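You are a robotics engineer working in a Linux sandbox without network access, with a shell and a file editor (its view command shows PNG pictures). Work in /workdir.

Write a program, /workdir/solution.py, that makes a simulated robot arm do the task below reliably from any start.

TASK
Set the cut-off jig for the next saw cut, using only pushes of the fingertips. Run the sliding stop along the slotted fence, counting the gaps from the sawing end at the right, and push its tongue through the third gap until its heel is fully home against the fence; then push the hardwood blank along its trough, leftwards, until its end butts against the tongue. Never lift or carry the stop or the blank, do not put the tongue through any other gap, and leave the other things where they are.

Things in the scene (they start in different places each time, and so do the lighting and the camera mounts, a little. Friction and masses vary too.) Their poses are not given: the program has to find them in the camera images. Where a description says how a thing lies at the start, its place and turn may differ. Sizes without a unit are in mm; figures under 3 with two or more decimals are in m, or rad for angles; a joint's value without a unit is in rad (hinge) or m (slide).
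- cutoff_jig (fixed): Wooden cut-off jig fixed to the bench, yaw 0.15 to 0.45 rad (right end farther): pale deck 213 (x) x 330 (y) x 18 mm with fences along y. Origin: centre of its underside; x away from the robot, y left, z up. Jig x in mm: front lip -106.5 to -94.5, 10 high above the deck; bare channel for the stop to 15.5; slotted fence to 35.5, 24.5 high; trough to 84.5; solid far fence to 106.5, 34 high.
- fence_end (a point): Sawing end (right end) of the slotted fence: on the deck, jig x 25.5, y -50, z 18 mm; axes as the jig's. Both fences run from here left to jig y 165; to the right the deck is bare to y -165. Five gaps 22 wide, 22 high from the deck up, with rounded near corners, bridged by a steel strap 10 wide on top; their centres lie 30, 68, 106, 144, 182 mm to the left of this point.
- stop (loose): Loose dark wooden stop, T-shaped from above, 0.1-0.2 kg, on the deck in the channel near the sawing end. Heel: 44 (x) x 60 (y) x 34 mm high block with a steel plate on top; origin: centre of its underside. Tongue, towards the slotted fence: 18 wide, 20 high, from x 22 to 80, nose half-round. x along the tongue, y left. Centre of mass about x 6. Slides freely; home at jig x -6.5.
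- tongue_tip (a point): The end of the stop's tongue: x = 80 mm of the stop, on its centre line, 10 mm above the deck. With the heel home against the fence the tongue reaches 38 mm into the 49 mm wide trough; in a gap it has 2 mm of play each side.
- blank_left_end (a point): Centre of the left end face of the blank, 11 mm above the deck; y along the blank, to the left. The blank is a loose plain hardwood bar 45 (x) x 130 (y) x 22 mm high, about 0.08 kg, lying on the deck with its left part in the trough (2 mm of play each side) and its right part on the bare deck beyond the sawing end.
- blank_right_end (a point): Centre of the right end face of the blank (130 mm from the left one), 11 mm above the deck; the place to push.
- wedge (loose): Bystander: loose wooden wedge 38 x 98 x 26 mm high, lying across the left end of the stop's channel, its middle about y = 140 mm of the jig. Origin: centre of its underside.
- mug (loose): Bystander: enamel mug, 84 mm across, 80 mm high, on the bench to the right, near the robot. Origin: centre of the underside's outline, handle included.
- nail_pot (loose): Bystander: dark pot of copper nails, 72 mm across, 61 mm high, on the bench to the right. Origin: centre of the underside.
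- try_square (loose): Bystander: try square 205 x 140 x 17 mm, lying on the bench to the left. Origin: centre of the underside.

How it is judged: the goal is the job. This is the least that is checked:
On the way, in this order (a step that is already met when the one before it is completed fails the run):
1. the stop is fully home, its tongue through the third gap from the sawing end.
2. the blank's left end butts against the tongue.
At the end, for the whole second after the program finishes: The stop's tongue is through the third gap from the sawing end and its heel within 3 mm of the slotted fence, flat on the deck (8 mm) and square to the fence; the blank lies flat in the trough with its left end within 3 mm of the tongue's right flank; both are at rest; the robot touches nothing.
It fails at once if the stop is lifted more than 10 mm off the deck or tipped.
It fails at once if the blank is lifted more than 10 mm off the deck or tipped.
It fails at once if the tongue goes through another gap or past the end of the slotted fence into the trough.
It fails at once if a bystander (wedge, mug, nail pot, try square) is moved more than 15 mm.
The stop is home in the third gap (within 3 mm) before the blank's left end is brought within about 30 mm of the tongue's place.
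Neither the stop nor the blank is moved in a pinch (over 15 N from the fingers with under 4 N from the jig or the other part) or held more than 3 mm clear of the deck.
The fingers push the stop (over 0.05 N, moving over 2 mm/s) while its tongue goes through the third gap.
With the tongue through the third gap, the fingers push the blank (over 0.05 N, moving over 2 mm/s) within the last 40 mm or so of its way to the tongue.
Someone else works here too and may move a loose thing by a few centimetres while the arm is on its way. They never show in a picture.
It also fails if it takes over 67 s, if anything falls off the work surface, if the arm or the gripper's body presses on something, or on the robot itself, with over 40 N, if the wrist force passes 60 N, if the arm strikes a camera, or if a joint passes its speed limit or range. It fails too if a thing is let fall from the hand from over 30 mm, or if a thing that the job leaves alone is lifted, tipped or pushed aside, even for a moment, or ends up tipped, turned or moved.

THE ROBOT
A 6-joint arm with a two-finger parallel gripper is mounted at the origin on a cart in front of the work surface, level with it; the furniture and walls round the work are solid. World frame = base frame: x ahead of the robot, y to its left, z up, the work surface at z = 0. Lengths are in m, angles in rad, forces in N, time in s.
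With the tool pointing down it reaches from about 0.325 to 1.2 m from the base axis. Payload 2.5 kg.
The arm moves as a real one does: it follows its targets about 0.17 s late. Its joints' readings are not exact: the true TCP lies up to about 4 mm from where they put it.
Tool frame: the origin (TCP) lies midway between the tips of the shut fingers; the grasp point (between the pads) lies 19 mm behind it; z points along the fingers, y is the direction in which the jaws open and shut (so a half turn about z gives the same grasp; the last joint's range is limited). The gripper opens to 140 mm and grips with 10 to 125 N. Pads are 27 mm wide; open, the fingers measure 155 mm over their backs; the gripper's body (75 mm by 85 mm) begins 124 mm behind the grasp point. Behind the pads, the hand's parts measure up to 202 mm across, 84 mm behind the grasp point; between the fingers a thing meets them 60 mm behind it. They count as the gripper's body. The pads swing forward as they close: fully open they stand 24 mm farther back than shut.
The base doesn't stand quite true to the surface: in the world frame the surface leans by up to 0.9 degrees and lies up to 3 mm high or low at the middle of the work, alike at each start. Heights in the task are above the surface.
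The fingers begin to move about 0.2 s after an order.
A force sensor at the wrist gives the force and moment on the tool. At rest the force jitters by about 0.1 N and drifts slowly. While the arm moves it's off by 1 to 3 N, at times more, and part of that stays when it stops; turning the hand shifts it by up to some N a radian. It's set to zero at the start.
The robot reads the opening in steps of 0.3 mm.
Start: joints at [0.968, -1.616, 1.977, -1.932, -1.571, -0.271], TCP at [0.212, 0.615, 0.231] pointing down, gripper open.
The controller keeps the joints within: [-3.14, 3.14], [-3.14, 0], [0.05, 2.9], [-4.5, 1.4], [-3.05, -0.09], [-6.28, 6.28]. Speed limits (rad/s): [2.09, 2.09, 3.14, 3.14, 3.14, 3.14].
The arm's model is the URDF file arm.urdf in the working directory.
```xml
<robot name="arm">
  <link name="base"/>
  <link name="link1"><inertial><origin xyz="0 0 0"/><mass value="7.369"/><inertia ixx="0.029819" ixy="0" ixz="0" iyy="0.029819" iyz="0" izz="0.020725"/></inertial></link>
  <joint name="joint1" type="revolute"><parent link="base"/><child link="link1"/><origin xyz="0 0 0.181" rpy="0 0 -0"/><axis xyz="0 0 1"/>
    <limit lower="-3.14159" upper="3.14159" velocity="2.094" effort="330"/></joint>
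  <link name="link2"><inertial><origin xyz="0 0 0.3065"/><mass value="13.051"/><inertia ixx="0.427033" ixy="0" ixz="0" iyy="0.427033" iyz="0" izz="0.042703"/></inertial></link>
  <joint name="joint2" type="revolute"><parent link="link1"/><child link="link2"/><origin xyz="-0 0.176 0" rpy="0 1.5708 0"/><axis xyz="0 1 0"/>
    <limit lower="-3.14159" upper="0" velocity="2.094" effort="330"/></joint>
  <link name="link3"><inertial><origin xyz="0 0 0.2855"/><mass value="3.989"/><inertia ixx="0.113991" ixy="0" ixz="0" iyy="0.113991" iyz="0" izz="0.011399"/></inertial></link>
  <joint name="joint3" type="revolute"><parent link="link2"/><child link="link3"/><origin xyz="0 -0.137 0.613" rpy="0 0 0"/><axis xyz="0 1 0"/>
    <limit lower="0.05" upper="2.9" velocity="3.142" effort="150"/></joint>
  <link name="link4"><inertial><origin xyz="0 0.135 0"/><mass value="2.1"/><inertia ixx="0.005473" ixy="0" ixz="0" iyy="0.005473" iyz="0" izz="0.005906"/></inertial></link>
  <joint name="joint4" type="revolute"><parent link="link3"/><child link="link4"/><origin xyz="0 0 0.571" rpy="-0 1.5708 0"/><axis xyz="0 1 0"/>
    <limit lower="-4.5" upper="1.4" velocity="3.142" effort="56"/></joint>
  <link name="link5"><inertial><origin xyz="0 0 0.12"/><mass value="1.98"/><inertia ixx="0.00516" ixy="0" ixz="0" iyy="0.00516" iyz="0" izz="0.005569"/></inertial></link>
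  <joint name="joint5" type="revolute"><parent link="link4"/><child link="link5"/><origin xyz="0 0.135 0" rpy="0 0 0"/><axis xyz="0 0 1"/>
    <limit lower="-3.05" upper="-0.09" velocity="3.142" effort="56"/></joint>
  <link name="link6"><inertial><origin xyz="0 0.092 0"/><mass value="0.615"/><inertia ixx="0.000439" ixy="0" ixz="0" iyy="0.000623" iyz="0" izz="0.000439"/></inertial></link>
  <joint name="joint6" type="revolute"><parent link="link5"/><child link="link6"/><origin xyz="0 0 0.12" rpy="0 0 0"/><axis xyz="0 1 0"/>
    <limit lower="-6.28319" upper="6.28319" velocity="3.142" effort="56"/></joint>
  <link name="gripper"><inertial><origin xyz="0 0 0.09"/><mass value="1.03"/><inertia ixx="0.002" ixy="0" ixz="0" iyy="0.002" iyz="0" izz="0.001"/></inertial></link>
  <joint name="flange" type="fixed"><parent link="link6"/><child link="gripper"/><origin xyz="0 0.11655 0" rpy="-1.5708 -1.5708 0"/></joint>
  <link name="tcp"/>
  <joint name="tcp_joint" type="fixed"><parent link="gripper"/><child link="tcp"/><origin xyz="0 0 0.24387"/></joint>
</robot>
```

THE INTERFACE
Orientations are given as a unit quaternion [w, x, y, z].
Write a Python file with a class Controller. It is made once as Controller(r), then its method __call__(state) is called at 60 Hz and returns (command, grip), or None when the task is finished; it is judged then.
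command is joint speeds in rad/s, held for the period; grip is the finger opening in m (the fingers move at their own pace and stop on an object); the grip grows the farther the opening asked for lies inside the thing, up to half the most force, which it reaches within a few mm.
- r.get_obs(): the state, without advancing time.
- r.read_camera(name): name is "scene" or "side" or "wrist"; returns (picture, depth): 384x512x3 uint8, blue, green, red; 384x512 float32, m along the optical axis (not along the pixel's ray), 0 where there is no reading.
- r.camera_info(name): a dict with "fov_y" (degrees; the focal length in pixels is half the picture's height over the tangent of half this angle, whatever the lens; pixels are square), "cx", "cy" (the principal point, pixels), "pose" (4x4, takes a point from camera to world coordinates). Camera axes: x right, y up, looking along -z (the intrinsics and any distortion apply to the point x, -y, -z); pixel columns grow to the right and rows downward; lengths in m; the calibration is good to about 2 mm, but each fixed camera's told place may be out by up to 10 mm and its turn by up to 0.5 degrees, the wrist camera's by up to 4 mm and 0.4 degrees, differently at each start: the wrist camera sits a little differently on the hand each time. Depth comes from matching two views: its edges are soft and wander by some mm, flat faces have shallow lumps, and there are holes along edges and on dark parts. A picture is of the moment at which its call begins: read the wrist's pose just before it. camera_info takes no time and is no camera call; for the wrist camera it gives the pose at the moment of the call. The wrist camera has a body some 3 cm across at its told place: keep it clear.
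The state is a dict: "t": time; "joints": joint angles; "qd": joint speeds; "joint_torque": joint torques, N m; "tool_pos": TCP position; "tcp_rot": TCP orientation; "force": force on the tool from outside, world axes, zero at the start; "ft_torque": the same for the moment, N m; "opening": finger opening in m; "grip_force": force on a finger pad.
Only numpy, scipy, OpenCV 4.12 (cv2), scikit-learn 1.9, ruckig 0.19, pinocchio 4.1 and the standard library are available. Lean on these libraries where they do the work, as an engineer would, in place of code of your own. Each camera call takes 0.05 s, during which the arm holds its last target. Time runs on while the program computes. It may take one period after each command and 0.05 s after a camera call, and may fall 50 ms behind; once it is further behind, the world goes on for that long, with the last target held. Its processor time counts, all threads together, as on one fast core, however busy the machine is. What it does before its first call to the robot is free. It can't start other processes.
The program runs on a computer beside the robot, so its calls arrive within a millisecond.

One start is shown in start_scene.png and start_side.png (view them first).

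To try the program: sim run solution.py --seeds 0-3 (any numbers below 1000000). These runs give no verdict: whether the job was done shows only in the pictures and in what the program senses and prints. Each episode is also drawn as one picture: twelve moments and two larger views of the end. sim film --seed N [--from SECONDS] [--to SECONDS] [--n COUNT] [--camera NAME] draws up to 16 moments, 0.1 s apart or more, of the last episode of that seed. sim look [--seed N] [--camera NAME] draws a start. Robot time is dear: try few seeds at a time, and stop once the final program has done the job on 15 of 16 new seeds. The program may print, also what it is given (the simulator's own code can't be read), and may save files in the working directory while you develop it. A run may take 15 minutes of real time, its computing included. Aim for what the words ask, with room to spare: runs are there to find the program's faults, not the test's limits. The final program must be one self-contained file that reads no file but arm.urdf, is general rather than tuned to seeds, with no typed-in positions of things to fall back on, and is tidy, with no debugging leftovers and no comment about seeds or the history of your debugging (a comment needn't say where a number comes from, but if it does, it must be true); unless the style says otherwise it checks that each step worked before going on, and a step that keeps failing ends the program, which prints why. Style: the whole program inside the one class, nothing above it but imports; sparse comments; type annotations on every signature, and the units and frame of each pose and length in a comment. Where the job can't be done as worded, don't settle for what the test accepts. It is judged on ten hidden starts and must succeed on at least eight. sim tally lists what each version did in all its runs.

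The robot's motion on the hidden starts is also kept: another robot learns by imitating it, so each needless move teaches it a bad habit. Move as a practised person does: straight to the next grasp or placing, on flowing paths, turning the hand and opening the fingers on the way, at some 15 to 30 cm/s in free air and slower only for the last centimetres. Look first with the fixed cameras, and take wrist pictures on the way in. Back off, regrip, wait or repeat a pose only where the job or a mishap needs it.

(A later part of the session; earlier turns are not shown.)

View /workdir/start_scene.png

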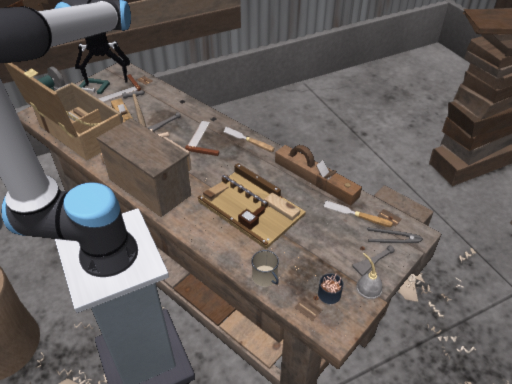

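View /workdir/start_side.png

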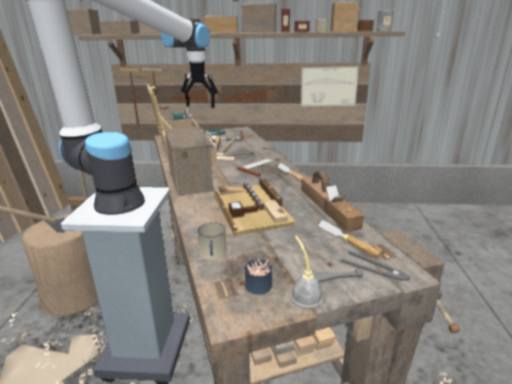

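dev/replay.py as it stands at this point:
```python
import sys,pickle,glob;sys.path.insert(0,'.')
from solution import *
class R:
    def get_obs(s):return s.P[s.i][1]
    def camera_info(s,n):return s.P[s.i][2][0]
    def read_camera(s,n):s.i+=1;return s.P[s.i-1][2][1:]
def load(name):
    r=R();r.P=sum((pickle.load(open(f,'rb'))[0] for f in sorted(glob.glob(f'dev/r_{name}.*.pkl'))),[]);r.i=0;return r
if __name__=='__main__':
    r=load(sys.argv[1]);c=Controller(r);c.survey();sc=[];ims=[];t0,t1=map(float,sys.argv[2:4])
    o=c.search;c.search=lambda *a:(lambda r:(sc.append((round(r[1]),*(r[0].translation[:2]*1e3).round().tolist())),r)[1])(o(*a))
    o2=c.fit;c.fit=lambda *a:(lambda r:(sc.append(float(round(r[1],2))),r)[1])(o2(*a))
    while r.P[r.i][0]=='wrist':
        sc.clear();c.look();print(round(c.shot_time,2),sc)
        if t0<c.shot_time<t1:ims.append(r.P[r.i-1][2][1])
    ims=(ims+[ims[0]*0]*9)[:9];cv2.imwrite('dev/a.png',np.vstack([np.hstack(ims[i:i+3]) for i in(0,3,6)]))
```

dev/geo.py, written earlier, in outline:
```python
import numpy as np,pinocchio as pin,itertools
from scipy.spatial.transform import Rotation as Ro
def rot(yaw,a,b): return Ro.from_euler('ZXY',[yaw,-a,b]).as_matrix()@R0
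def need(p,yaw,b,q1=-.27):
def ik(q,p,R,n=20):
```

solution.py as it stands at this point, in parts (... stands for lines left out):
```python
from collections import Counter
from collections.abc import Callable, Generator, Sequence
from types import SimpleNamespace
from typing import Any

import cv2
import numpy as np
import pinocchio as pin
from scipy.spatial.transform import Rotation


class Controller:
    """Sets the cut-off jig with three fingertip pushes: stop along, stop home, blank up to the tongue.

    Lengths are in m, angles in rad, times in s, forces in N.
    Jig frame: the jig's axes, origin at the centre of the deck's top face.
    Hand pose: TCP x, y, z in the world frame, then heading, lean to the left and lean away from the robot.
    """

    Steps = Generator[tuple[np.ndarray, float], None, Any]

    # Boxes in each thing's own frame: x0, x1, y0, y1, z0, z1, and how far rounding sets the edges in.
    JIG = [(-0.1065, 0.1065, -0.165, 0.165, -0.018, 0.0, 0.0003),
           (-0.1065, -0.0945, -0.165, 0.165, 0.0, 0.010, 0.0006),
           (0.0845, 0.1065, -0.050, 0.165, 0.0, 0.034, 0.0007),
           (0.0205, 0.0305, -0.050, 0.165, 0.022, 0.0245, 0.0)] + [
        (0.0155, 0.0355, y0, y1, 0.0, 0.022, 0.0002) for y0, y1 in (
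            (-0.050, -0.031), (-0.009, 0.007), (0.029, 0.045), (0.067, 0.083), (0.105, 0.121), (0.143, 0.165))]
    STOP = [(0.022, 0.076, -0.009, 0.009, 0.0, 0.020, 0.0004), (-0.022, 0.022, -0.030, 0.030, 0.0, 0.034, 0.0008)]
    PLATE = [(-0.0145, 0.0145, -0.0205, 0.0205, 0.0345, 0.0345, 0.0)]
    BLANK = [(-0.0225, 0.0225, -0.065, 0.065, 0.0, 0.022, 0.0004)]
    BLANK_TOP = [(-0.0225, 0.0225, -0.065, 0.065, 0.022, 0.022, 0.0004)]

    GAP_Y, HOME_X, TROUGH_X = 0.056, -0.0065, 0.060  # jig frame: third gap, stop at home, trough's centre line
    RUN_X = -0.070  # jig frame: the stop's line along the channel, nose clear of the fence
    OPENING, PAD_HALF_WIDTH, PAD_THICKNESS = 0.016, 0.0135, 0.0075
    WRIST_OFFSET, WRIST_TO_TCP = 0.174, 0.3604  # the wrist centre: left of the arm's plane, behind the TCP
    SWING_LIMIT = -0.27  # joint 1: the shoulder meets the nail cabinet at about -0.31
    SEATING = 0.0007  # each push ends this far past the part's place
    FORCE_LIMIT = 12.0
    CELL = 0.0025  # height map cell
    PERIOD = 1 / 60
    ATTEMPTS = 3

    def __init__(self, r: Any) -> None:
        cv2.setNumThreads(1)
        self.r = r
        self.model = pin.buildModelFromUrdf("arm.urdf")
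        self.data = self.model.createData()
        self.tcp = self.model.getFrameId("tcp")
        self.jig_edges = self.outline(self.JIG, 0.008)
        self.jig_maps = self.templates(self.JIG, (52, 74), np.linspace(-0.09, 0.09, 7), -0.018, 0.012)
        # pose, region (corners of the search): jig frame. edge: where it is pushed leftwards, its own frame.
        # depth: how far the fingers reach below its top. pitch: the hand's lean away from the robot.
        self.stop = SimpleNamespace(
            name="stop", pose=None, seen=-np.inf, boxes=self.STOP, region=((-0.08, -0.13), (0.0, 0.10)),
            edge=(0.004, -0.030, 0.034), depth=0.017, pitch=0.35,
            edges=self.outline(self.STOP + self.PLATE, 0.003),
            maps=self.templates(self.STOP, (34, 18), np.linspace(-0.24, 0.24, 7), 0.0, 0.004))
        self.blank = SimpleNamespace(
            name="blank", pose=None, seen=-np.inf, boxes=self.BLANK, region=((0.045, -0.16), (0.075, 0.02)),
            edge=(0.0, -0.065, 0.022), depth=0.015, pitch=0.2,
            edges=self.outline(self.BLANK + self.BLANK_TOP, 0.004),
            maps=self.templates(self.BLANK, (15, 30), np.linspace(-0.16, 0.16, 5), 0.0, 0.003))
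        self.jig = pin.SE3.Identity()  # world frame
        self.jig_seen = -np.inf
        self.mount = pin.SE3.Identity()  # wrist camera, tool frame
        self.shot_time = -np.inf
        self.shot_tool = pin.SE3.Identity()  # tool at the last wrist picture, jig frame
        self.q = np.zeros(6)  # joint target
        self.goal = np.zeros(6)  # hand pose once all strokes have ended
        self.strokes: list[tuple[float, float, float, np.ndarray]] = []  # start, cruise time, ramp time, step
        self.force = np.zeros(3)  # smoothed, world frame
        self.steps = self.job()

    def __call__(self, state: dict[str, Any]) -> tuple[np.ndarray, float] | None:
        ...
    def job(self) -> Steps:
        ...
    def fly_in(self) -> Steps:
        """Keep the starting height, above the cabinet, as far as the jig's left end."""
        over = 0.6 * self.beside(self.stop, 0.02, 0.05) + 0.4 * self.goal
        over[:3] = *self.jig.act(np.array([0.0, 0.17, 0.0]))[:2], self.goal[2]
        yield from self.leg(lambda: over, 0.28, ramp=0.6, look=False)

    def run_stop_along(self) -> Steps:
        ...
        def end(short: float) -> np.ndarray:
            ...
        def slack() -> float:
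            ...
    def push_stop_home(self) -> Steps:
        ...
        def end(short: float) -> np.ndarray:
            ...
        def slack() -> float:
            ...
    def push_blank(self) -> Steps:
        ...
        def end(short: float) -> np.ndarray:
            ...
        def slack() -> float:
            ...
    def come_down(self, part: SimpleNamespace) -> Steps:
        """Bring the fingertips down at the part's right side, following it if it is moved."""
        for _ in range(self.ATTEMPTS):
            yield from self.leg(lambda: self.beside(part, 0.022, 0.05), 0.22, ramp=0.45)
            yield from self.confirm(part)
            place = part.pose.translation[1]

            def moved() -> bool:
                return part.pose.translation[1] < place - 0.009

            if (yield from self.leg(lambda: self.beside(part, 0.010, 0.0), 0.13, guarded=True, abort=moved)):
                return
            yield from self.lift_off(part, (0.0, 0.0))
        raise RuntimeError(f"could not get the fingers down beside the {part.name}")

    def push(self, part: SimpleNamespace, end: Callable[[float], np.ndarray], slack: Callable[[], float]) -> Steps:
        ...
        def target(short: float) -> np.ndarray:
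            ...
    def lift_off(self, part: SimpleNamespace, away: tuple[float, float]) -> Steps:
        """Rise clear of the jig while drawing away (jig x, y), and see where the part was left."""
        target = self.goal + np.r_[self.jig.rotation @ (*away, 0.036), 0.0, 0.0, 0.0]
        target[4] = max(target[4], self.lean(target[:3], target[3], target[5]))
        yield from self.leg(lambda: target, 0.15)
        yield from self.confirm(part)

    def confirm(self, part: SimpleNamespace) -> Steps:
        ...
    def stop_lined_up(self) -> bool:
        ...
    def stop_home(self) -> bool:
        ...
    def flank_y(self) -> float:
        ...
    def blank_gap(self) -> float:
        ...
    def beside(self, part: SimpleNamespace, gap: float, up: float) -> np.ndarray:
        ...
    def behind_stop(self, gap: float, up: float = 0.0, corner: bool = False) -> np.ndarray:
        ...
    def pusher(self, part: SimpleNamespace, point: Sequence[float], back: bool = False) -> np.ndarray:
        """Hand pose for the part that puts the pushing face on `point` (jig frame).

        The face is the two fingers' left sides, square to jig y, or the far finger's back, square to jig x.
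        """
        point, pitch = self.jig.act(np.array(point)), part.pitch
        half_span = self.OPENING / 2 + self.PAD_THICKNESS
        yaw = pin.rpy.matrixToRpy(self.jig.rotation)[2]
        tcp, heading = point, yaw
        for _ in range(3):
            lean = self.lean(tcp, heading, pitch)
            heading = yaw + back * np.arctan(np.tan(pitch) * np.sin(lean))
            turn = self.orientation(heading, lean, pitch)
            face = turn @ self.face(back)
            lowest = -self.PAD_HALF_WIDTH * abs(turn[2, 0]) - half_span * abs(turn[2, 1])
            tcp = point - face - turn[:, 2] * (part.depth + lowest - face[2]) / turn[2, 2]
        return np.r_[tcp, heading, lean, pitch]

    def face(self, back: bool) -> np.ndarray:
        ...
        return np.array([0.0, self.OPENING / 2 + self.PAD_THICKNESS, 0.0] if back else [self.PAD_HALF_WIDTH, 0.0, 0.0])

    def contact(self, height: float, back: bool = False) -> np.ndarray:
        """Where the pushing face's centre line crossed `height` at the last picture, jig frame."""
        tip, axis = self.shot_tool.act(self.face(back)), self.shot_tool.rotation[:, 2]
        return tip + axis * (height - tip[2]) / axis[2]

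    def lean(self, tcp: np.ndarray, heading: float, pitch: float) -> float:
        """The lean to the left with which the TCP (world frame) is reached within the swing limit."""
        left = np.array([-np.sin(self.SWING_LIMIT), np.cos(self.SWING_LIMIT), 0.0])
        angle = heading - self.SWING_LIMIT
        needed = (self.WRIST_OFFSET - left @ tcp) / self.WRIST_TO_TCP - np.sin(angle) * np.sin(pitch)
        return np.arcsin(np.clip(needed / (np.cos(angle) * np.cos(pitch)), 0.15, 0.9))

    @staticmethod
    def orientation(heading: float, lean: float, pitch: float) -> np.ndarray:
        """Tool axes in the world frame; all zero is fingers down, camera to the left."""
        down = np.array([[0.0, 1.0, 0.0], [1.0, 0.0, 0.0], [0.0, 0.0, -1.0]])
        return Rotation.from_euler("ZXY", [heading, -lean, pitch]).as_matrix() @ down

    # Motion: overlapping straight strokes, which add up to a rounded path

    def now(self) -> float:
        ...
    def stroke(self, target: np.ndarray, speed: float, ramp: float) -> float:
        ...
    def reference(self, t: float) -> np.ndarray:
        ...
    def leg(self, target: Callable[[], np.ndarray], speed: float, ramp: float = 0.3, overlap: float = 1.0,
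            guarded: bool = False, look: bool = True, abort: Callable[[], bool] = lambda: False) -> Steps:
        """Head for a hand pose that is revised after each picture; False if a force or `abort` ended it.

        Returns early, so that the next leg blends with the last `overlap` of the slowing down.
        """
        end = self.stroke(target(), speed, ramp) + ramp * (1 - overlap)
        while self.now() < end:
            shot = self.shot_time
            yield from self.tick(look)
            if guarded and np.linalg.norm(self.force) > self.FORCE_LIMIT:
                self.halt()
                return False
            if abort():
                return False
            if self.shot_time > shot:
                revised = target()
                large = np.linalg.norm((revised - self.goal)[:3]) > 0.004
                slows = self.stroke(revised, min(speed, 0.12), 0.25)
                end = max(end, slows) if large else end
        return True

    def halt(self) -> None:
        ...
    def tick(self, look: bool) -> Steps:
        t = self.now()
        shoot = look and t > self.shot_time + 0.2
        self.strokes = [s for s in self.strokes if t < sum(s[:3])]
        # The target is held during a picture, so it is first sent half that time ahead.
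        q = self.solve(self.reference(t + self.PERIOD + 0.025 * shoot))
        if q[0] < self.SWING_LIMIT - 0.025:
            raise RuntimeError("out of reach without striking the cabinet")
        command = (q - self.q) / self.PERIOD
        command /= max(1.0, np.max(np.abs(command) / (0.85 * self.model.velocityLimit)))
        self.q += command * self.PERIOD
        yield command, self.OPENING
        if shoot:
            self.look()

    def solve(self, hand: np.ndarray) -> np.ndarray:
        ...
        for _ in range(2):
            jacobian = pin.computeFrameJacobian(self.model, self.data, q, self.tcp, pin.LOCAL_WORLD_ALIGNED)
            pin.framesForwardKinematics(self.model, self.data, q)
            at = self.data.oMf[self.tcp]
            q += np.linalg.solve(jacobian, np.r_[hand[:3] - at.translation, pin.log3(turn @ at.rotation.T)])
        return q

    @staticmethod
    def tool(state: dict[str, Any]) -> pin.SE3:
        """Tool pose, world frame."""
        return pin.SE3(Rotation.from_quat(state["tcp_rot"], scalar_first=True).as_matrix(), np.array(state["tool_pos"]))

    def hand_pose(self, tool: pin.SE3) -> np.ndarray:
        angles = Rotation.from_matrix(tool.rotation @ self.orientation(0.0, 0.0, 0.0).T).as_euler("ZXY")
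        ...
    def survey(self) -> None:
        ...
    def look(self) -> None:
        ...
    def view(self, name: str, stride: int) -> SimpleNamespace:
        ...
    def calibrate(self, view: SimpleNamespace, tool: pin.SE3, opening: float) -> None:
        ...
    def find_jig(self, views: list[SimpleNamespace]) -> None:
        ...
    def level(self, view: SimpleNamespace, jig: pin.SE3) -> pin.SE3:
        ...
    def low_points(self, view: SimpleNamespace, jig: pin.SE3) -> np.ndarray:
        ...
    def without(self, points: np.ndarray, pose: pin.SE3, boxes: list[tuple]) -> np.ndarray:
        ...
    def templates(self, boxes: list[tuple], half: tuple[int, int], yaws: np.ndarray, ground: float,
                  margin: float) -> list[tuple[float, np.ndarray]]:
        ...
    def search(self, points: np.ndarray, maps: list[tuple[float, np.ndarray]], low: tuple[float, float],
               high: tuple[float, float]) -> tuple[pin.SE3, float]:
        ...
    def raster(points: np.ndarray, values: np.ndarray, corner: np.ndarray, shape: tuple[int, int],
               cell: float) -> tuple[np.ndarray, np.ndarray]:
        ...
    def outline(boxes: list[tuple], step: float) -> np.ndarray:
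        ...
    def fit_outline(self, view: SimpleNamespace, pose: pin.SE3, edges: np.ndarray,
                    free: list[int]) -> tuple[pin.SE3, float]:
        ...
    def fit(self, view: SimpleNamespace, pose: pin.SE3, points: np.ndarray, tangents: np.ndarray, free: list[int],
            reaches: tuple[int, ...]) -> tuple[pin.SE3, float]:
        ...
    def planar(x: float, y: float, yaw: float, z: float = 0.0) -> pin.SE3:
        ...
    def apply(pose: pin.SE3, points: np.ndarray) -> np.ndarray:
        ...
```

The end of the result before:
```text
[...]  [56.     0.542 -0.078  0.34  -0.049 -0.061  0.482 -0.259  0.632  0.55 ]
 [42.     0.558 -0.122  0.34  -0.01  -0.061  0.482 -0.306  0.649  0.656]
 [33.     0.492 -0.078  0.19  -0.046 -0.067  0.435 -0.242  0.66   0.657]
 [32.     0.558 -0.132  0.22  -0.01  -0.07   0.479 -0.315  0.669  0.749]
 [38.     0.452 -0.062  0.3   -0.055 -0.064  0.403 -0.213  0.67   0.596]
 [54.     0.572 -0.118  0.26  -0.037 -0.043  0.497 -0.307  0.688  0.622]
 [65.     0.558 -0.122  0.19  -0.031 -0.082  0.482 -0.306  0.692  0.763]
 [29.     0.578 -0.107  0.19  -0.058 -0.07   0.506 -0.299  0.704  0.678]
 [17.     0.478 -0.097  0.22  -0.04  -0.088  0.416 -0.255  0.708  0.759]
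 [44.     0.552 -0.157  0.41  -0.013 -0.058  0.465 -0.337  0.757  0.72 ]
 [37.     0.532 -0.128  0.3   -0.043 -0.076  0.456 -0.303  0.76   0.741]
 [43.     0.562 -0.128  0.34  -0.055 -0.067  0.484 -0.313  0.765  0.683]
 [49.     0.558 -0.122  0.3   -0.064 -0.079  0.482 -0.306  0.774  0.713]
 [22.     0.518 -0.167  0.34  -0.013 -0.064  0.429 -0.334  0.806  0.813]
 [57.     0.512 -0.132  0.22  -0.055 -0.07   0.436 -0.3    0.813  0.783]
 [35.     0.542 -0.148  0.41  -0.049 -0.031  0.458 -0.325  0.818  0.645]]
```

```bash
cd /workdir; cat > dev/hand.py <<'E'
import sys,pickle;sys.path.insert(0,'dev')
from replay import *
pics,log,j=pickle.load(open('dev/q_0.pkl','rb'))
r=R();r.P=pics;r.i=0;c=Controller(r);c.survey();H=[]
for k in range(3):
    v=c.view('wrist',1);ok=(v.far[v.pixels]-cv2.erode(np.where(pics[r.i-1][2][2]>0,pics[r.i-1][2][2],9).astype('f4'),None)[v.pixels]<.006)&(v.points[:,2]<.26)
    H.append(c.apply(c.mount,v.points[ok]))
H=np.vstack(H);H=H[H[:,2]<.003];_,i=np.unique(np.round(H/.003),axis=0,return_index=True);H=H[i];np.save('dev/hand.npy',H);print(len(H))
for z in np.arange(0,-.17,-.01):
    m=H[(H[:,2]<z)&(H[:,2]>z-.01)]
    if len(m):
        o=m[abs(m[:,1])>abs(m[:,1]).max()-.01];print(round(z*1e3),'ymax',abs(m[:,1]).max().round(3),'xmax',m[:,0].max().round(3),'xmax at outer',o[:,0].max().round(3))
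E
python3 dev/hand.py
```

```text
2026
0 ymax 0.257 xmax -0.092 xmax at outer -0.092
-10 ymax 0.25 xmax 0.014 xmax at outer -0.12
-20 ymax 0.243 xmax 0.0 xmax at outer -0.134
-30 ymax 0.013 xmax 0.014 xmax at outer 0.014
-40 ymax 0.014 xmax 0.014 xmax at outer 0.014
-50 ymax 0.014 xmax 0.014 xmax at outer 0.014
-60 ymax 0.034 xmax 0.019 xmax at outer 0.009
-70 ymax 0.038 xmax 0.02 xmax at outer 0.013
-80 ymax 0.038 xmax 0.014 xmax at outer 0.014
-90 ymax 0.041 xmax 0.013 xmax at outer 0.013
-100 ymax 0.045 xmax 0.014 xmax at outer 0.014
-110 ymax 0.049 xmax 0.014 xmax at outer 0.014
-120 ymax 0.059 xmax 0.014 xmax at outer 0.012
-130 ymax 0.053 xmax 0.018 xmax at outer 0.014
-140 ymax 0.068 xmax 0.019 xmax at outer 0.009
-150 ymax 0.065 xmax 0.018 xmax at outer 0.014
-160 ymax 0.065 xmax 0.021 xmax at outer 0.015
```

```bash
cd /workdir; cat > dev/clr.py <<'E'
import sys;sys.path.insert(0,'.');sys.path.insert(0,'dev')
import numpy as np,pinocchio as pin
import geo
m,d,F=geo.m,geo.d,geo.F
H=[(x,s*w,-z) for z,w in[(.03,.0155),(.045,.0155),(.055,.036),(.07,.039),(.085,.042),(.1,.047),(.12,.059),(.14,.068),(.16,.066)] for s in(-1,-.5,0,.5,1) for x in((-.014,.014) if abs(s)==1 or z<.055 else(-.02,.02))]
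H+=[(.04*np.cos(a),.044*np.sin(a),-z) for z in np.arange(.143,.25,.02) for a in np.arange(0,6.28,.4)]
H=np.array(H)
def boxd(p,lo,hi):
    e=np.maximum(np.array(lo)-p,p-np.array(hi));return np.linalg.norm(np.maximum(e,0),axis=1)+np.minimum(e.max(1),0)
Rb=pin.rpy.rpyToMatrix(0,0,.35)
def clear(q,jig,stop,blank,skip=''):
    pin.framesForwardKinematics(m,d,q);T=d.oMf[F];A=lambda M,p:np.array(p)@M.rotation.T+M.translation
    G={'hand':(A(T,H),0),'cam':(A(T,[[.066,-.009,-.224]]),.022),
       'w1':(A(d.oMi[4],[[0,y,0] for y in np.linspace(-.01,.14,6)]),.052),'w2':(A(d.oMi[5],[[0,0,z] for z in np.linspace(0,.13,5)]),.05),'w3':(A(T,[[0,0,-z] for z in(.27,.3,.33,.36)]),.047)}
    cab=min((boxd(p@Rb,[.21,0,0],[.39,.33,.205]).min()-r,n) for n,(p,r) in G.items())
    B={'far':([.0845,-.05,0],[.1065,.165,.034]),'slot':([.0155,-.05,0],[.0355,.165,.026]),'deck':([-1,-1,-1],[1,1,0]),'wedge':([-.09,.12,0],[.01,.16,.026]),
       'heel':([stop[0]-.022,stop[1]-.03,0],[stop[0]+.022,stop[1]+.03,.034]),'tongue':([stop[0],stop[1]-.009,0],[stop[0]+.08,stop[1]+.009,.02]),'blank':([.0375,blank-.065,0],[.0825,blank+.065,.022])}
    J=[]
    for n,(p,r) in G.items():
        for k,b in B.items():
            pp=p[20:] if n=='hand' and k==skip else p
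            J.append((boxd(A(jig.inverse(),pp),*b).min()-r,n+'-'+k))
    return cab,min(J)
if __name__=='__main__':
    from solution import Controller
    c=Controller(None)
    for x,y,w,s,b in[(.46,-.14,.22,-.06,-.09),(.512,-.14,.22,-.06,-.09),(.518,-.175,.34,-.04,-.08),(.54,-.155,.43,-.06,-.09),(.452,-.07,.3,-.06,-.08)]:
        c.jig=c.planar(x,y,w,.018);c.stop.pose=c.planar(-.07,s,0);c.blank.pose=c.planar(.06,b,0);print(x,y,w)
        for part,ps in((c.stop,(.35,.5,.6,.7,.8)),(c.blank,(0,.2,.35,.5,.65))):
            for part.pitch in ps:
                o=''
                for g,u in((.022,.05),(.01,0),(0,0)):
                    h=c.beside(part,g,u);q=geo.ik(np.array([-.2,-1.6,2.2,-2.1,-1.57,-2.]),h[:3],c.orientation(*h[3:]))
                    a,j=clear(q,c.jig,(-.07,s) if part is c.stop else(-.0065,.056),b,'heel' if part is c.stop else 'blank')
                    o+=f' | {np.degrees(h[4]):3.0f} q1 {q[0]:.2f} {a[0]*1e3:4.0f} {a[1]:4s} {j[0]*1e3:3.0f} {j[1]:11s}'
                print(f'  {part.name:5s} {part.pitch:.2f} dz {31*np.sin(h[5])*np.cos(h[4]):4.1f}',o)
E
python3 dev/clr.py
```

```text
0.46 -0.14 0.22
  stop  0.35 dz  4.6  |  64 q1 -0.33   13 w1    50 hand-heel   |  64 q1 -0.31    2 w1     2 hand-heel   |  64 q1 -0.29   -7 w1     2 hand-heel  
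  stop  0.50 dz  6.8  |  64 q1 -0.31   42 w1    50 hand-heel   |  64 q1 -0.29   25 w1     1 hand-heel   |  63 q1 -0.28   19 w1     3 hand-heel  
  stop  0.60 dz  8.0  |  64 q1 -0.31   77 w1    49 hand-heel   |  64 q1 -0.29   56 w1     1 hand-heel   |  63 q1 -0.28   52 w1     2 hand-heel  
  stop  0.70 dz  8.7  |  64 q1 -0.32  120 w1    49 hand-heel   |  64 q1 -0.30   98 w1    -0 hand-heel   |  64 q1 -0.29   94 w1    -0 hand-heel  
  stop  0.80 dz  9.7  |  64 q1 -0.33  164 w1    44 cam-far     |  64 q1 -0.31  143 w1    -1 hand-heel   |  64 q1 -0.30  138 w1    -1 hand-heel  
  blank 0.00 dz  0.0  |  64 q1 -0.40   80 w1    51 w1-heel     |  64 q1 -0.38   69 w1     3 hand-blank  |  64 q1 -0.36   59 w1     3 hand-blank 
  blank 0.20 dz  2.7  |  64 q1 -0.33   94 w1    52 cam-far     |  64 q1 -0.31   83 w1     2 cam-far     |  64 q1 -0.30   74 w1     2 cam-far    
  blank 0.35 dz  4.8  |  64 q1 -0.30  117 w1    50 cam-far     |  64 q1 -0.29  107 w1     2 cam-far     |  63 q1 -0.27  101 w1     4 hand-blank 
  blank 0.50 dz  7.5  |  64 q1 -0.29  159 w1    51 hand-blank  |  64 q1 -0.28  149 w1     3 hand-blank  |  60 q1 -0.27  151 w1     8 hand-blank 
  blank 0.65 dz  9.4  |  64 q1 -0.30  223 w1    49 hand-blank  |  64 q1 -0.28  210 w1     2 hand-blank  |  60 q1 -0.27  211 w1     6 hand-blank 
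0.512 -0.14 0.22
  stop  0.35 dz  5.6  |  64 q1 -0.30   35 w1    50 hand-heel   |  63 q1 -0.28   25 w1     3 hand-heel   |  58 q1 -0.27   24 w1     7 hand-heel  
  stop  0.50 dz  8.5  |  64 q1 -0.28   77 w1    50 hand-heel   |  60 q1 -0.27   69 w1     6 hand-heel   |  55 q1 -0.27   77 w1     9 hand-heel  
  stop  0.60 dz 10.1  |  64 q1 -0.29  118 w1    49 hand-heel   |  60 q1 -0.27  108 w1     5 hand-heel   |  55 q1 -0.27  116 w1     9 hand-heel  
  stop  0.70 dz 11.2  |  64 q1 -0.29  164 w1    49 hand-heel   |  62 q1 -0.28  148 w1     2 hand-heel   |  56 q1 -0.27  154 w1     7 hand-heel  
  stop  0.80 dz 11.1  |  64 q1 -0.30  209 w1    44 cam-far     |  64 q1 -0.29  190 w1    -1 hand-heel   |  60 q1 -0.28  190 w1     2 hand-heel  
  blank 0.00 dz  0.0  |  64 q1 -0.36  109 w1    53 w1-heel     |  64 q1 -0.34   98 w1     3 hand-blank  |  64 q1 -0.32   89 w1     3 hand-blank 
  blank 0.20 dz  2.8  |  64 q1 -0.30  132 w1    52 cam-far     |  64 q1 -0.28  122 w1     2 cam-far     |  63 q1 -0.27  114 w1     4 hand-blank 
  blank 0.35 dz  5.9  |  64 q1 -0.28  160 w1    50 cam-far     |  60 q1 -0.27  156 w1     6 hand-blank  |  56 q1 -0.27  156 w1    10 hand-blank 
  blank 0.50 dz  8.9  |  63 q1 -0.27  209 w1    51 hand-blank  |  57 q1 -0.27  209 w1    10 hand-blank  |  53 q1 -0.27  213 w1    13 hand-blank 
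  blank 0.65 dz 11.4  |  64 q1 -0.28  272 w1    50 hand-blank  |  57 q1 -0.27  270 w1     9 hand-blank  |  53 q1 -0.27  274 w1    12 hand-blank 
0.518 -0.175 0.34
  stop  0.35 dz  4.6  |  64 q1 -0.34   46 w1    50 hand-heel   |  64 q1 -0.32   34 w1     2 hand-heel   |  64 q1 -0.30   25 w1     2 hand-heel  
  stop  0.50 dz  6.5  |  64 q1 -0.31   64 w1    50 hand-heel   |  64 q1 -0.30   53 w1     1 hand-heel   |  64 q1 -0.28   44 w1     1 hand-heel  
  stop  0.60 dz  8.3  |  64 q1 -0.31   89 w1    49 hand-heel   |  64 q1 -0.29   77 w1     1 hand-heel   |  62 q1 -0.28   73 w1     3 hand-heel  
  stop  0.70 dz  9.6  |  64 q1 -0.31  127 w1    49 hand-heel   |  64 q1 -0.29  112 w1    -0 hand-heel   |  61 q1 -0.28  111 w1     2 hand-heel  
  stop  0.80 dz  9.7  |  64 q1 -0.31  173 w1    44 cam-far     |  64 q1 -0.30  156 w1    -1 hand-heel   |  64 q1 -0.28  151 w1    -1 hand-heel  
  blank 0.00 dz  0.0  |  64 q1 -0.41  126 w1    47 w1-heel     |  64 q1 -0.39  114 w1     1 w1-wedge    |  64 q1 -0.38  105 w1     2 w1-wedge   
  blank 0.20 dz  2.7  |  64 q1 -0.33  142 w1    52 cam-far     |  64 q1 -0.32  130 w1     2 cam-far     |  64 q1 -0.30  121 w1     2 cam-far    
  blank 0.35 dz  4.9  |  64 q1 -0.30  163 w1    50 cam-far     |  64 q1 -0.28  152 w1     2 cam-far     |  63 q1 -0.27  145 w1     4 hand-blank 
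  blank 0.50 dz  8.4  |  64 q1 -0.28  193 w1    51 hand-blank  |  60 q1 -0.27  189 w1     7 hand-blank  |  56 q1 -0.27  190 w1    11 hand-blank 
  blank 0.65 dz 11.4  |  64 q1 -0.28  243 w1    49 hand-blank  |  57 q1 -0.27  246 w1     9 hand-blank  |  53 q1 -0.27  250 w1    12 hand-blank 
0.54 -0.155 0.43
  stop  0.35 dz  4.6  |  64 q1 -0.33   60 w1    50 hand-heel   |  64 q1 -0.31   48 w1     2 hand-heel   |  64 q1 -0.30   38 w1     2 hand-heel  
  stop  0.50 dz  7.5  |  64 q1 -0.30   77 w1    50 hand-heel   |  64 q1 -0.28   65 w1     1 hand-heel   |  60 q1 -0.27   60 w1     6 hand-heel  
  stop  0.60 dz 10.0  |  64 q1 -0.29   96 w1    49 hand-heel   |  60 q1 -0.28   91 w1     4 hand-heel   |  55 q1 -0.27   93 w1     9 hand-heel  
  stop  0.70 dz 12.2  |  64 q1 -0.28  126 w1    49 hand-heel   |  57 q1 -0.27  127 w1     6 hand-heel   |  52 q1 -0.27  134 w1    10 hand-heel  
  stop  0.80 dz 14.0  |  64 q1 -0.29  168 w1    44 cam-far     |  56 q1 -0.27  168 w1     5 hand-heel   |  51 q1 -0.27  176 w1    10 hand-heel  
  blank 0.00 dz  0.0  |  64 q1 -0.38  129 w1    44 w1-heel     |  64 q1 -0.36  117 w1    -1 w1-wedge    |  64 q1 -0.35  108 w1    -0 w1-wedge   
  blank 0.20 dz  2.8  |  64 q1 -0.30  146 w1    52 cam-far     |  64 q1 -0.28  135 w1     2 cam-far     |  63 q1 -0.27  125 w1     4 hand-blank 
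  blank 0.35 dz  6.7  |  59 q1 -0.27  170 w1    56 hand-blank  |  54 q1 -0.27  167 w1    11 hand-blank  |  51 q1 -0.27  165 w1    14 hand-blank 
  blank 0.50 dz 10.8  |  50 q1 -0.27  229 w1    61 hand-blank  |  47 q1 -0.27  224 w1    17 hand-blank  |  44 q1 -0.27  227 w1    19 hand-blank 
  blank 0.65 dz 14.7  |  45 q1 -0.27  297 w1    63 hand-blank  |  41 q1 -0.27  289 w1    21 hand-blank  |  38 q1 -0.27  293 w1    23 hand-blank 
0.452 -0.07 0.3
  stop  0.35 dz  8.0  |  47 q1 -0.27   65 w1    64 hand-heel   |  43 q1 -0.27   35 w1    19 hand-heel   |  41 q1 -0.27   47 w1    21 hand-heel  
  stop  0.50 dz 11.9  |  42 q1 -0.27  110 w1    65 hand-heel   |  39 q1 -0.27   79 w1    22 hand-heel   |  37 q1 -0.27   88 w1    24 hand-heel  
  stop  0.60 dz 14.4  |  40 q1 -0.27  138 w1    65 hand-heel   |  37 q1 -0.27  109 w1    23 hand-heel   |  34 q1 -0.27  116 w1    24 hand-heel  
  stop  0.70 dz 16.8  |  39 q1 -0.27  165 w1    64 hand-heel   |  36 q1 -0.27  139 w1    23 hand-heel   |  33 q1 -0.27  145 w1    25 hand-heel  
  stop  0.80 dz 18.9  |  38 q1 -0.27  191 w1    62 hand-heel   |  35 q1 -0.27  168 w1    23 hand-heel   |  32 q1 -0.27  173 w1    25 hand-tongue
  blank 0.00 dz  0.0  |  57 q1 -0.27   10 w1    60 hand-blank  |  53 q1 -0.27    6 w1    13 hand-blank  |  50 q1 -0.27    4 w1    15 hand-blank 
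  blank 0.20 dz  4.7  |  45 q1 -0.27   92 w1    68 hand-blank  |  42 q1 -0.27   71 w1    20 hand-blank  |  40 q1 -0.27   78 w1    22 hand-blank 
  blank 0.35 dz  8.7  |  40 q1 -0.27  158 w1    71 hand-blank  |  37 q1 -0.27  136 w1    23 hand-blank  |  35 q1 -0.27  142 w1    25 hand-blank 
  blank 0.50 dz 12.8  |  35 q1 -0.27  219 w1    71 hand-blank  |  33 q1 -0.27  198 w1    25 hand-blank  |  30 q1 -0.27  202 w1    27 hand-blank 
  blank 0.65 dz 16.7  |  32 q1 -0.27  274 w1    70 hand-blank  |  29 q1 -0.27  255 w1    27 hand-blank  |  27 q1 -0.27  259 w1    28 hand-blank
```

```bash
cd /workdir; python3 - <<'E'
s=open('solution.py').read()
s=s.replace('''    SWING_LIMIT = -0.27  # joint 1: the shoulder meets the nail cabinet at about -0.31
''','''    # The shoulder meets the nail cabinet at joint 1 = about -0.31, so the hand leans to reach further right.
    # As it leans it also pitches away from the robot, which keeps the wrist above the cabinet.
    LEANS = (0.15, 0.35, 0.70, 0.90, 1.10)
    SWINGS = (-0.27, -0.27, -0.27, -0.285, -0.29)  # lowest joint 1 at each lean
''')
s=s.replace("depth=0.017, pitch=0.35,","depth=0.017, pitches=(0.35, 0.35, 0.48, 0.58, 0.58),").replace("depth=0.015, pitch=0.2,","depth=0.015, pitches=(0.20, 0.20, 0.35, 0.48, 0.50),")
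s=s.replace("pitch: the hand's lean away from the robot.","pitches: the hand's pitch at each of LEANS.")
s=s.replace("then heading, lean to the left and lean away from the robot.","then heading, lean to the left and pitch away from the robot.")
a=s.index("        point, pitch = self.jig.act");b=s.index("    def face(")
s=s[:a]+'''        point, yaw = self.jig.act(np.array(point)), pin.rpy.matrixToRpy(self.jig.rotation)[2]
        half_span = self.OPENING / 2 + self.PAD_THICKNESS
        left = np.array([-np.sin(self.SWINGS[0]), np.cos(self.SWINGS[0]), 0.0])

        def pose(lean: float) -> tuple[np.ndarray, float]:
            """The hand pose at this lean, and how far its wrist centre is left of where it may be."""
            pitch, swing = np.interp(lean, self.LEANS, part.pitches), np.interp(lean, self.LEANS, self.SWINGS)
            heading = yaw + back * np.arctan(np.tan(pitch) * np.sin(lean))
            turn = self.orientation(heading, lean, pitch)
            face = turn @ self.face(back)
            lowest = -self.PAD_HALF_WIDTH * abs(turn[2, 0]) - half_span * abs(turn[2, 1])
            tcp = point - face - turn[:, 2] * (part.depth + lowest - face[2]) / turn[2, 2]
            x, y, _ = tcp - self.WRIST_TO_TCP * turn[:, 2]
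            return np.r_[tcp, heading, lean, pitch], y * np.cos(swing) - x * np.sin(swing) - self.WRIST_OFFSET

        least, most = self.LEANS[0], self.LEANS[-1]
        if pose(least)[1] >= 0:
            return pose(least)[0]
        if pose(most)[1] < 0:
            raise RuntimeError(f"the {part.name} is out of reach without striking the cabinet")
        return pose(brentq(lambda lean: pose(lean)[1], least, most, xtol=1e-3))[0]

'''+s[b:]
s=s.replace("        left = np.array([-np.sin(self.SWINGS[0]), np.cos(self.SWINGS[0]), 0.0])\n","")
a=s.index("    def lean(self");b=s.index("    @staticmethod\n    def orientation");s=s[:a]+s[b:]
s=s.replace("from scipy.spatial","from scipy.optimize import brentq\nfrom scipy.spatial")
s=s.replace("        target[4] = max(target[4], self.lean(target[:3], target[3], target[5]))\n","")
s=s.replace("if q[0] < self.SWING_LIMIT - 0.025:\n            raise RuntimeError(\"out of reach without striking the cabinet\")","if q[0] < self.SWINGS[-1] - 0.012:\n            raise RuntimeError(\"the shoulder is about to strike the cabinet\")")
s=s.replace("self.beside(part, 0.022, 0.05), 0.22, ramp=0.45)","self.beside(part, 0.011, 0.05), 0.22, ramp=0.45, overlap=0.5)").replace("self.beside(self.stop, 0.02, 0.05)","self.beside(self.stop, 0.0, 0.05)")
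s=s.replace('''            if guarded and np.linalg.norm(self.force) > self.FORCE_LIMIT:
                self.halt()
                return False
            if abort():
                return False
''','''            if abort() or guarded and np.linalg.norm(self.force) > self.FORCE_LIMIT:
                self.halt()
                return False
''')
s=s.replace('''        target = self.goal + np.r_[self.jig.rotation @ (*away, 0.036), 0.0, 0.0, 0.0]''','''        rise = max(0.062 - self.jig.actInv(self.goal[:3])[2], 0.01)
        target = self.goal + np.r_[self.jig.rotation @ (*away, min(rise, 0.045)), 0.0, 0.0, 0.0]''') if False else s
open('solution.py','w').write(s)
E
cat > dev/mock.py <<'E'
import sys,pickle,time;sys.path.insert(0,'.');sys.path.insert(0,'dev')
from solution import *
import clr,geo
class R:
    t=0.
    def get_obs(s):return dict(t=s.t,force=np.zeros(3))
class M(Controller):
    def survey(s):
        s.q=np.array([0.968,-1.616,1.977,-1.932,-1.571,-0.271]);s.goal=s.hand_pose(s.fk())
    def fk(s):pin.framesForwardKinematics(s.model,s.data,s.q);return s.data.oMf[s.tcp].copy()
    def phys(s):
        s.shot_tool=T=s.jig.actInv(s.fk());p=s.stop.pose.translation.copy();b=s.blank.pose.translation.copy()
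        if T.translation[2]<.04:
            c=s.contact(.034)
            if abs(c[0]-p[0])<.015 and 0<c[1]-p[1]+.03<.01:p[1]=c[1]+.03;s.dev.append((c[0]-p[0],s.over(T,.034)))
            c=s.contact(.034,True)
            if abs(c[1]-p[1])<.015 and 0<c[0]-p[0]+.022<.01:p[0]=min(c[0]+.022,-.0065)
            c=s.contact(.022)
            if abs(c[0]-b[0])<.015 and 0<c[1]-b[1]+.065<.01:b[1]=c[1]+.065;s.dev2.append((c[0]-b[0],s.over(T,.022)))
        s.stop.pose.translation=p;s.blank.pose.translation=b
    def over(s,T,h):return h-T.act(np.array([.0135,-.0155,0]))[2]
    def look(s):s.r.t+=.05;s.shot_time=s.stop.seen=s.blank.seen=s.r.t;s.phys()
D=[*np.loadtxt('dev/starts.txt'),(16,.4575,-.1275,.225,-.058,-.052),(0,.46,-.14,.22,-.06,-.09),(0,.5,.09,.15,-.02,-.05),(0,.52,.115,.3,-.02,-.05),(0,.47,0,.15,-.02,-.05),(0,.445,-.06,.3,-.02,-.05)]
import io,contextlib
for k,x,y,w,sy,by in D:
    r=R();c=M(r);c.dev=[];c.dev2=[];c.jig=c.planar(x,y-.008,w,.018);c.stop.pose=c.planar(-.07,sy,0);c.blank.pose=c.planar(.06,by-.012,0);n=0;C=[];J=[];Q=[];L=[];PL=[];out=io.StringIO()
    with contextlib.redirect_stdout(out):
      while c(r.get_obs()) is not None:
        r.t+=1/60;c.phys();n+=1;Q.append(c.q[0]);L.append(c.reference(r.t)[4])
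        if n%6==0:
            p=c.stop.pose.translation;a,j=clr.clear(c.q,c.jig,p,c.blank.pose.translation[1],'heel' if c.shot_tool.translation[0]<0 else 'blank');C.append((*a,round(r.t,1)));J.append((*j,round(r.t,1)))
    a=min(C);j=min(J);d=np.array(c.dev or [(0,0)])*1e3;e=np.array(c.dev2 or [(0,0)])*1e3
    print(f'{k:2.0f} {x:.3f} {y:6.3f} {w:.2f} T {r.t:4.1f} q1 {min(Q):.3f} lean {np.degrees(max(L)):2.0f} cab {a[0]*1e3:3.0f} {a[1]:4s}{a[2]:4} jig {j[0]*1e3:3.0f} {j[1]:10s}{j[2]:4} x {d[:,0].min():.1f}..{d[:,0].max():.1f} ov {d[:,1].min():.1f} {e[:,1].min():.1f}',out.getvalue()[:4] if 'Done' in out.getvalue() else out.getvalue().strip())
E
sed -i "s/    J=\[\]/    J=[(boxd(p@Rb,[.72,-.46,0],[.8,-.08,.07]).min()-r,n+'-plane') for n,(p,r) in G.items()]+[(boxd(p@Rb,[.74,-.3,0],[.78,-.12,.14]).min()-r,n+'-handle') for n,(p,r) in G.items()]/" dev/clr.py
OMP_NUM_THREADS=1 python3 dev/mock.py | sort -k3,3g
```

```text
22 0.518 -0.167 0.34 T 13.0 q1 -0.286 lean 54 cab -31 w1   6.6 jig   9 hand-heel  6.6 x 3.7..4.0 ov 6.0 6.5 Done
44 0.552 -0.157 0.41 T 13.0 q1 -0.279 lean 46 cab -20 w1   6.6 jig  10 hand-heel  6.6 x 3.8..4.0 ov 6.0 6.4 Done
35 0.542 -0.148 0.41 T 12.9 q1 -0.285 lean 52 cab  -9 w1   7.3 jig  12 hand-heel  7.3 x 3.4..4.0 ov 6.1 6.9 Done
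32 0.558 -0.132 0.22 T 12.9 q1 -0.280 lean 48 cab  64 hand 0.9 jig  14 hand-far  11.9 x 3.9..4.0 ov 6.1 6.3 Done
57 0.512 -0.132 0.22 T 13.7 q1 -0.286 lean 53 cab  62 hand 0.9 jig  12 hand-heel  4.7 x 3.2..4.0 ov 6.3 6.2 Done
16 0.458 -0.128 0.23 T 13.3 q1 -0.289 lean 61 cab  46 cam  7.7 jig   6 hand-heel  4.6 x 2.3..4.0 ov 6.2 6.3 Done
37 0.532 -0.128 0.30 T 13.7 q1 -0.279 lean 47 cab  60 w1   7.0 jig  15 hand-far  12.6 x 3.7..4.0 ov 6.1 6.3 Done
43 0.562 -0.128 0.34 T 13.7 q1 -0.278 lean 47 cab  63 hand 0.9 jig  16 hand-far  12.6 x 3.6..4.0 ov 6.1 6.7 Done
42 0.558 -0.122 0.34 T 12.6 q1 -0.278 lean 41 cab  62 hand 0.9 jig  17 hand-far  11.6 x 3.9..4.0 ov 6.1 6.9 Done
49 0.558 -0.122 0.30 T 13.9 q1 -0.280 lean 48 cab  64 hand 0.9 jig  17 hand-heel  4.7 x 3.5..4.0 ov 6.1 6.5 Done
65 0.558 -0.122 0.19 T 13.4 q1 -0.282 lean 49 cab  65 hand 0.9 jig  15 hand-far  12.5 x 3.8..4.0 ov 6.1 6.3 Done
54 0.572 -0.118 0.26 T 12.9 q1 -0.276 lean 41 cab  65 hand 0.9 jig  17 hand-far  11.7 x 3.8..4.0 ov 6.1 7.1 Done
29 0.578 -0.107 0.19 T 13.7 q1 -0.276 lean 43 cab  68 hand 0.9 jig  18 hand-far  12.7 x 3.7..4.0 ov 6.1 6.7 Done
27 0.562 -0.102 0.22 T 12.8 q1 -0.277 lean 37 cab  66 hand 0.9 jig  18 hand-far  11.7 x 3.9..4.0 ov 6.1 7.2 Done
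17 0.478 -0.097 0.22 T 13.5 q1 -0.281 lean 49 cab  49 cam  7.3 jig  16 hand-far  12.5 x 3.8..4.0 ov 6.1 6.3 Done
24 0.568 -0.097 0.30 T 12.8 q1 -0.277 lean 34 cab  65 hand 0.9 jig  20 hand-far  11.6 x 3.9..4.0 ov 6.2 7.6 Done
45 0.538 -0.092 0.38 T 12.5 q1 -0.276 lean 33 cab  61 hand 0.9 jig  21 hand-far  11.4 x 3.9..4.0 ov 6.2 7.6 Done
30 0.502 -0.087 0.30 T 12.4 q1 -0.278 lean 38 cab  58 cam  6.6 jig  19 hand-far  11.3 x 3.9..4.0 ov 6.2 7.2 Done
62 0.522 -0.087 0.22 T 13.0 q1 -0.278 lean 43 cab  63 hand 0.9 jig  19 hand-far  11.8 x 3.9..4.0 ov 6.2 6.7 Done
33 0.492 -0.078 0.19 T 13.2 q1 -0.277 lean 41 cab  56 cam  7.3 jig  18 hand-far  12.2 x 3.8..4.0 ov 6.1 6.9 Done
48 0.532 -0.078 0.30 T 13.0 q1 -0.277 lean 38 cab  62 hand 0.9 jig  21 hand-far  11.9 x 3.9..4.0 ov 6.3 7.2 Done
56 0.542 -0.078 0.34 T 13.2 q1 -0.276 lean 35 cab  63 hand 0.9 jig  22 hand-far  12.1 x 3.9..4.0 ov 6.1 7.6 Done
26 0.568 -0.068 0.34 T 13.3 q1 -0.276 lean 33 cab  66 hand 0.9 jig  24 hand-far  12.1 x 3.9..4.0 ov 6.4 7.6 Done
38 0.452 -0.062 0.30 T 13.4 q1 -0.278 lean 39 cab  30 cam  7.2 jig  20 hand-far  12.3 x 3.8..4.0 ov 6.1 7.3 Done
60 0.473 -0.062 0.41 T 12.8 q1 -0.277 lean 35 cab  38 cam  6.7 jig  22 hand-far  11.9 x 3.9..4.0 ov 6.2 7.5 Done
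31 0.538 -0.057 0.26 T 13.5 q1 -0.277 lean 34 cab  65 hand 0.9 jig  23 hand-far  12.5 x 3.9..4.0 ov 6.1 7.5 Done
21 0.568 -0.052 0.15 T 12.4 q1 -0.277 lean 31 cab  71 hand 0.9 jig  24 hand-far  11.4 x 4.0..4.0 ov 6.5 7.9 Done
51 0.508 -0.047 0.19 T 13.1 q1 -0.277 lean 33 cab  62 cam  7.2 jig  23 hand-far  12.0 x 3.9..4.0 ov 6.1 7.6 Done
59 0.478 -0.047 0.22 T 12.5 q1 -0.277 lean 33 cab  44 cam  7.2 jig  22 hand-far  11.6 x 3.9..4.0 ov 6.1 8.0 Done
64 0.572 -0.047 0.22 T 13.8 q1 -0.277 lean 33 cab  71 hand 0.9 jig  25 hand-far  12.6 x 3.9..4.0 ov 6.3 7.7 Done
40 0.518 -0.042 0.15 T 12.6 q1 -0.277 lean 33 cab  66 hand 0.9 jig  23 hand-far  11.6 x 4.0..4.0 ov 6.5 7.6 Done
66 0.542 -0.042 0.30 T 12.4 q1 -0.277 lean 25 cab  65 hand 0.9 jig  26 hand-far  11.2 x 4.0..4.0 ov 6.5 8.7 Done
25 0.582 -0.037 0.19 T 13.2 q1 -0.276 lean 29 cab  73 hand 0.9 jig  26 hand-far  12.1 x 3.9..4.0 ov 6.5 8.1 Done
46 0.558 -0.027 0.30 T 13.1 q1 -0.276 lean 26 cab  68 hand 0.9 jig  27 hand-heel  7.0 x 3.9..4.0 ov 6.4 8.7 Done
52 0.518 -0.027 0.15 T 12.0 q1 -0.277 lean 28 cab  63 cam  6.4 jig  25 hand-far  11.1 x 4.0..4.0 ov 6.5 8.3 Done
28 0.568 -0.008 0.15 T 12.9 q1 -0.275 lean 24 cab  75 hand 0.9 jig  27 hand-heel  7.0 x 4.0..4.0 ov 6.5 8.7 Done
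50 0.498 -0.008 0.41 T 12.7 q1 -0.275 lean 23 cab  31 cam  6.8 jig  27 hand-heel  6.3 x 4.0..4.0 ov 6.5 8.8 Done
34 0.558  0.008 0.30 T 12.0 q1 -0.270 lean 14 cab  70 hand 0.9 jig  27 hand-heel  6.5 x 4.0..4.0 ov 6.5 8.9 Done
20 0.592  0.012 0.26 T 13.1 q1 -0.270 lean 17 cab  78 hand 0.9 jig  27 hand-heel  6.9 x 4.0..4.0 ov 6.5 8.9 Done
58 0.538  0.037 0.19 T 12.7 q1 -0.270 lean 15 cab  48 hand 7.1 jig  27 hand-heel  6.8 x 4.0..4.0 ov 6.5 8.9 Done
63 0.548  0.052 0.26 T 12.6 q1 -0.270 lean 10 cab  47 hand 7.0 jig  27 hand-heel  6.7 x 4.0..4.0 ov 6.5 8.9 Done
61 0.578  0.057 0.30 T 11.9 q1 -0.240 lean  9 cab  67 hand 6.3 jig  27 hand-heel  6.0 x 4.0..4.0 ov 6.5 8.9 Done
19 0.542  0.062 0.15 T 12.1 q1 -0.270 lean 10 cab  29 hand 6.5 jig  27 hand-heel  6.2 x 4.0..4.0 ov 6.5 8.9 Done
23 0.582  0.062 0.15 T 12.2 q1 -0.270 lean 10 cab  69 hand 6.4 jig  27 hand-heel  6.2 x 4.0..4.0 ov 6.5 8.9 Done
36 0.552  0.062 0.22 T 13.2 q1 -0.270 lean 15 cab  41 hand 7.0 jig  27 hand-heel  6.9 x 4.0..4.0 ov 6.5 8.9 Done
39 0.568  0.073 0.22 T 11.8 q1 -0.258 lean  9 cab  49 hand 6.2 jig  27 hand-heel  6.0 x 4.0..4.0 ov 6.5 8.9 Done
41 0.542  0.078 0.38 T 12.3 q1 -0.215 lean  9 cab  35 hand 6.7 jig  27 hand-heel  6.3 x 4.0..4.0 ov 6.5 8.9 Done
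18 0.528  0.083 0.15 T 11.8 q1 -0.270 lean 13 cab  14 hand 5.7 jig  27 hand-heel  5.5 x 4.0..4.0 ov 6.5 8.9 Done
47 0.538  0.088 0.15 T 12.8 q1 -0.270 lean 12 cab  23 hand 6.4 jig  27 hand-heel  6.3 x 4.0..4.0 ov 6.5 8.9 Done
55 0.512  0.088 0.22 T 12.2 q1 -0.270 lean  9 cab  -4 hand 6.2 jig  27 hand-heel  6.2 x 4.0..4.0 ov 6.5 8.9 Done
53 0.532  0.113 0.38 T 11.9 q1 -0.155 lean  9 cab   8 hand 6.2 jig  27 hand-heel  5.9 x 4.0..4.0 ov 6.5 8.9 Done
Traceback (most recent call last):
  File "/workdir/dev/mock.py", line 32, in <module>
    a=min(C);j=min(J);d=np.array(c.dev or [(0,0)])*1e3;e=np.array(c.dev2 or [(0,0)])*1e3
ValueError: min() iterable argument is empty
```

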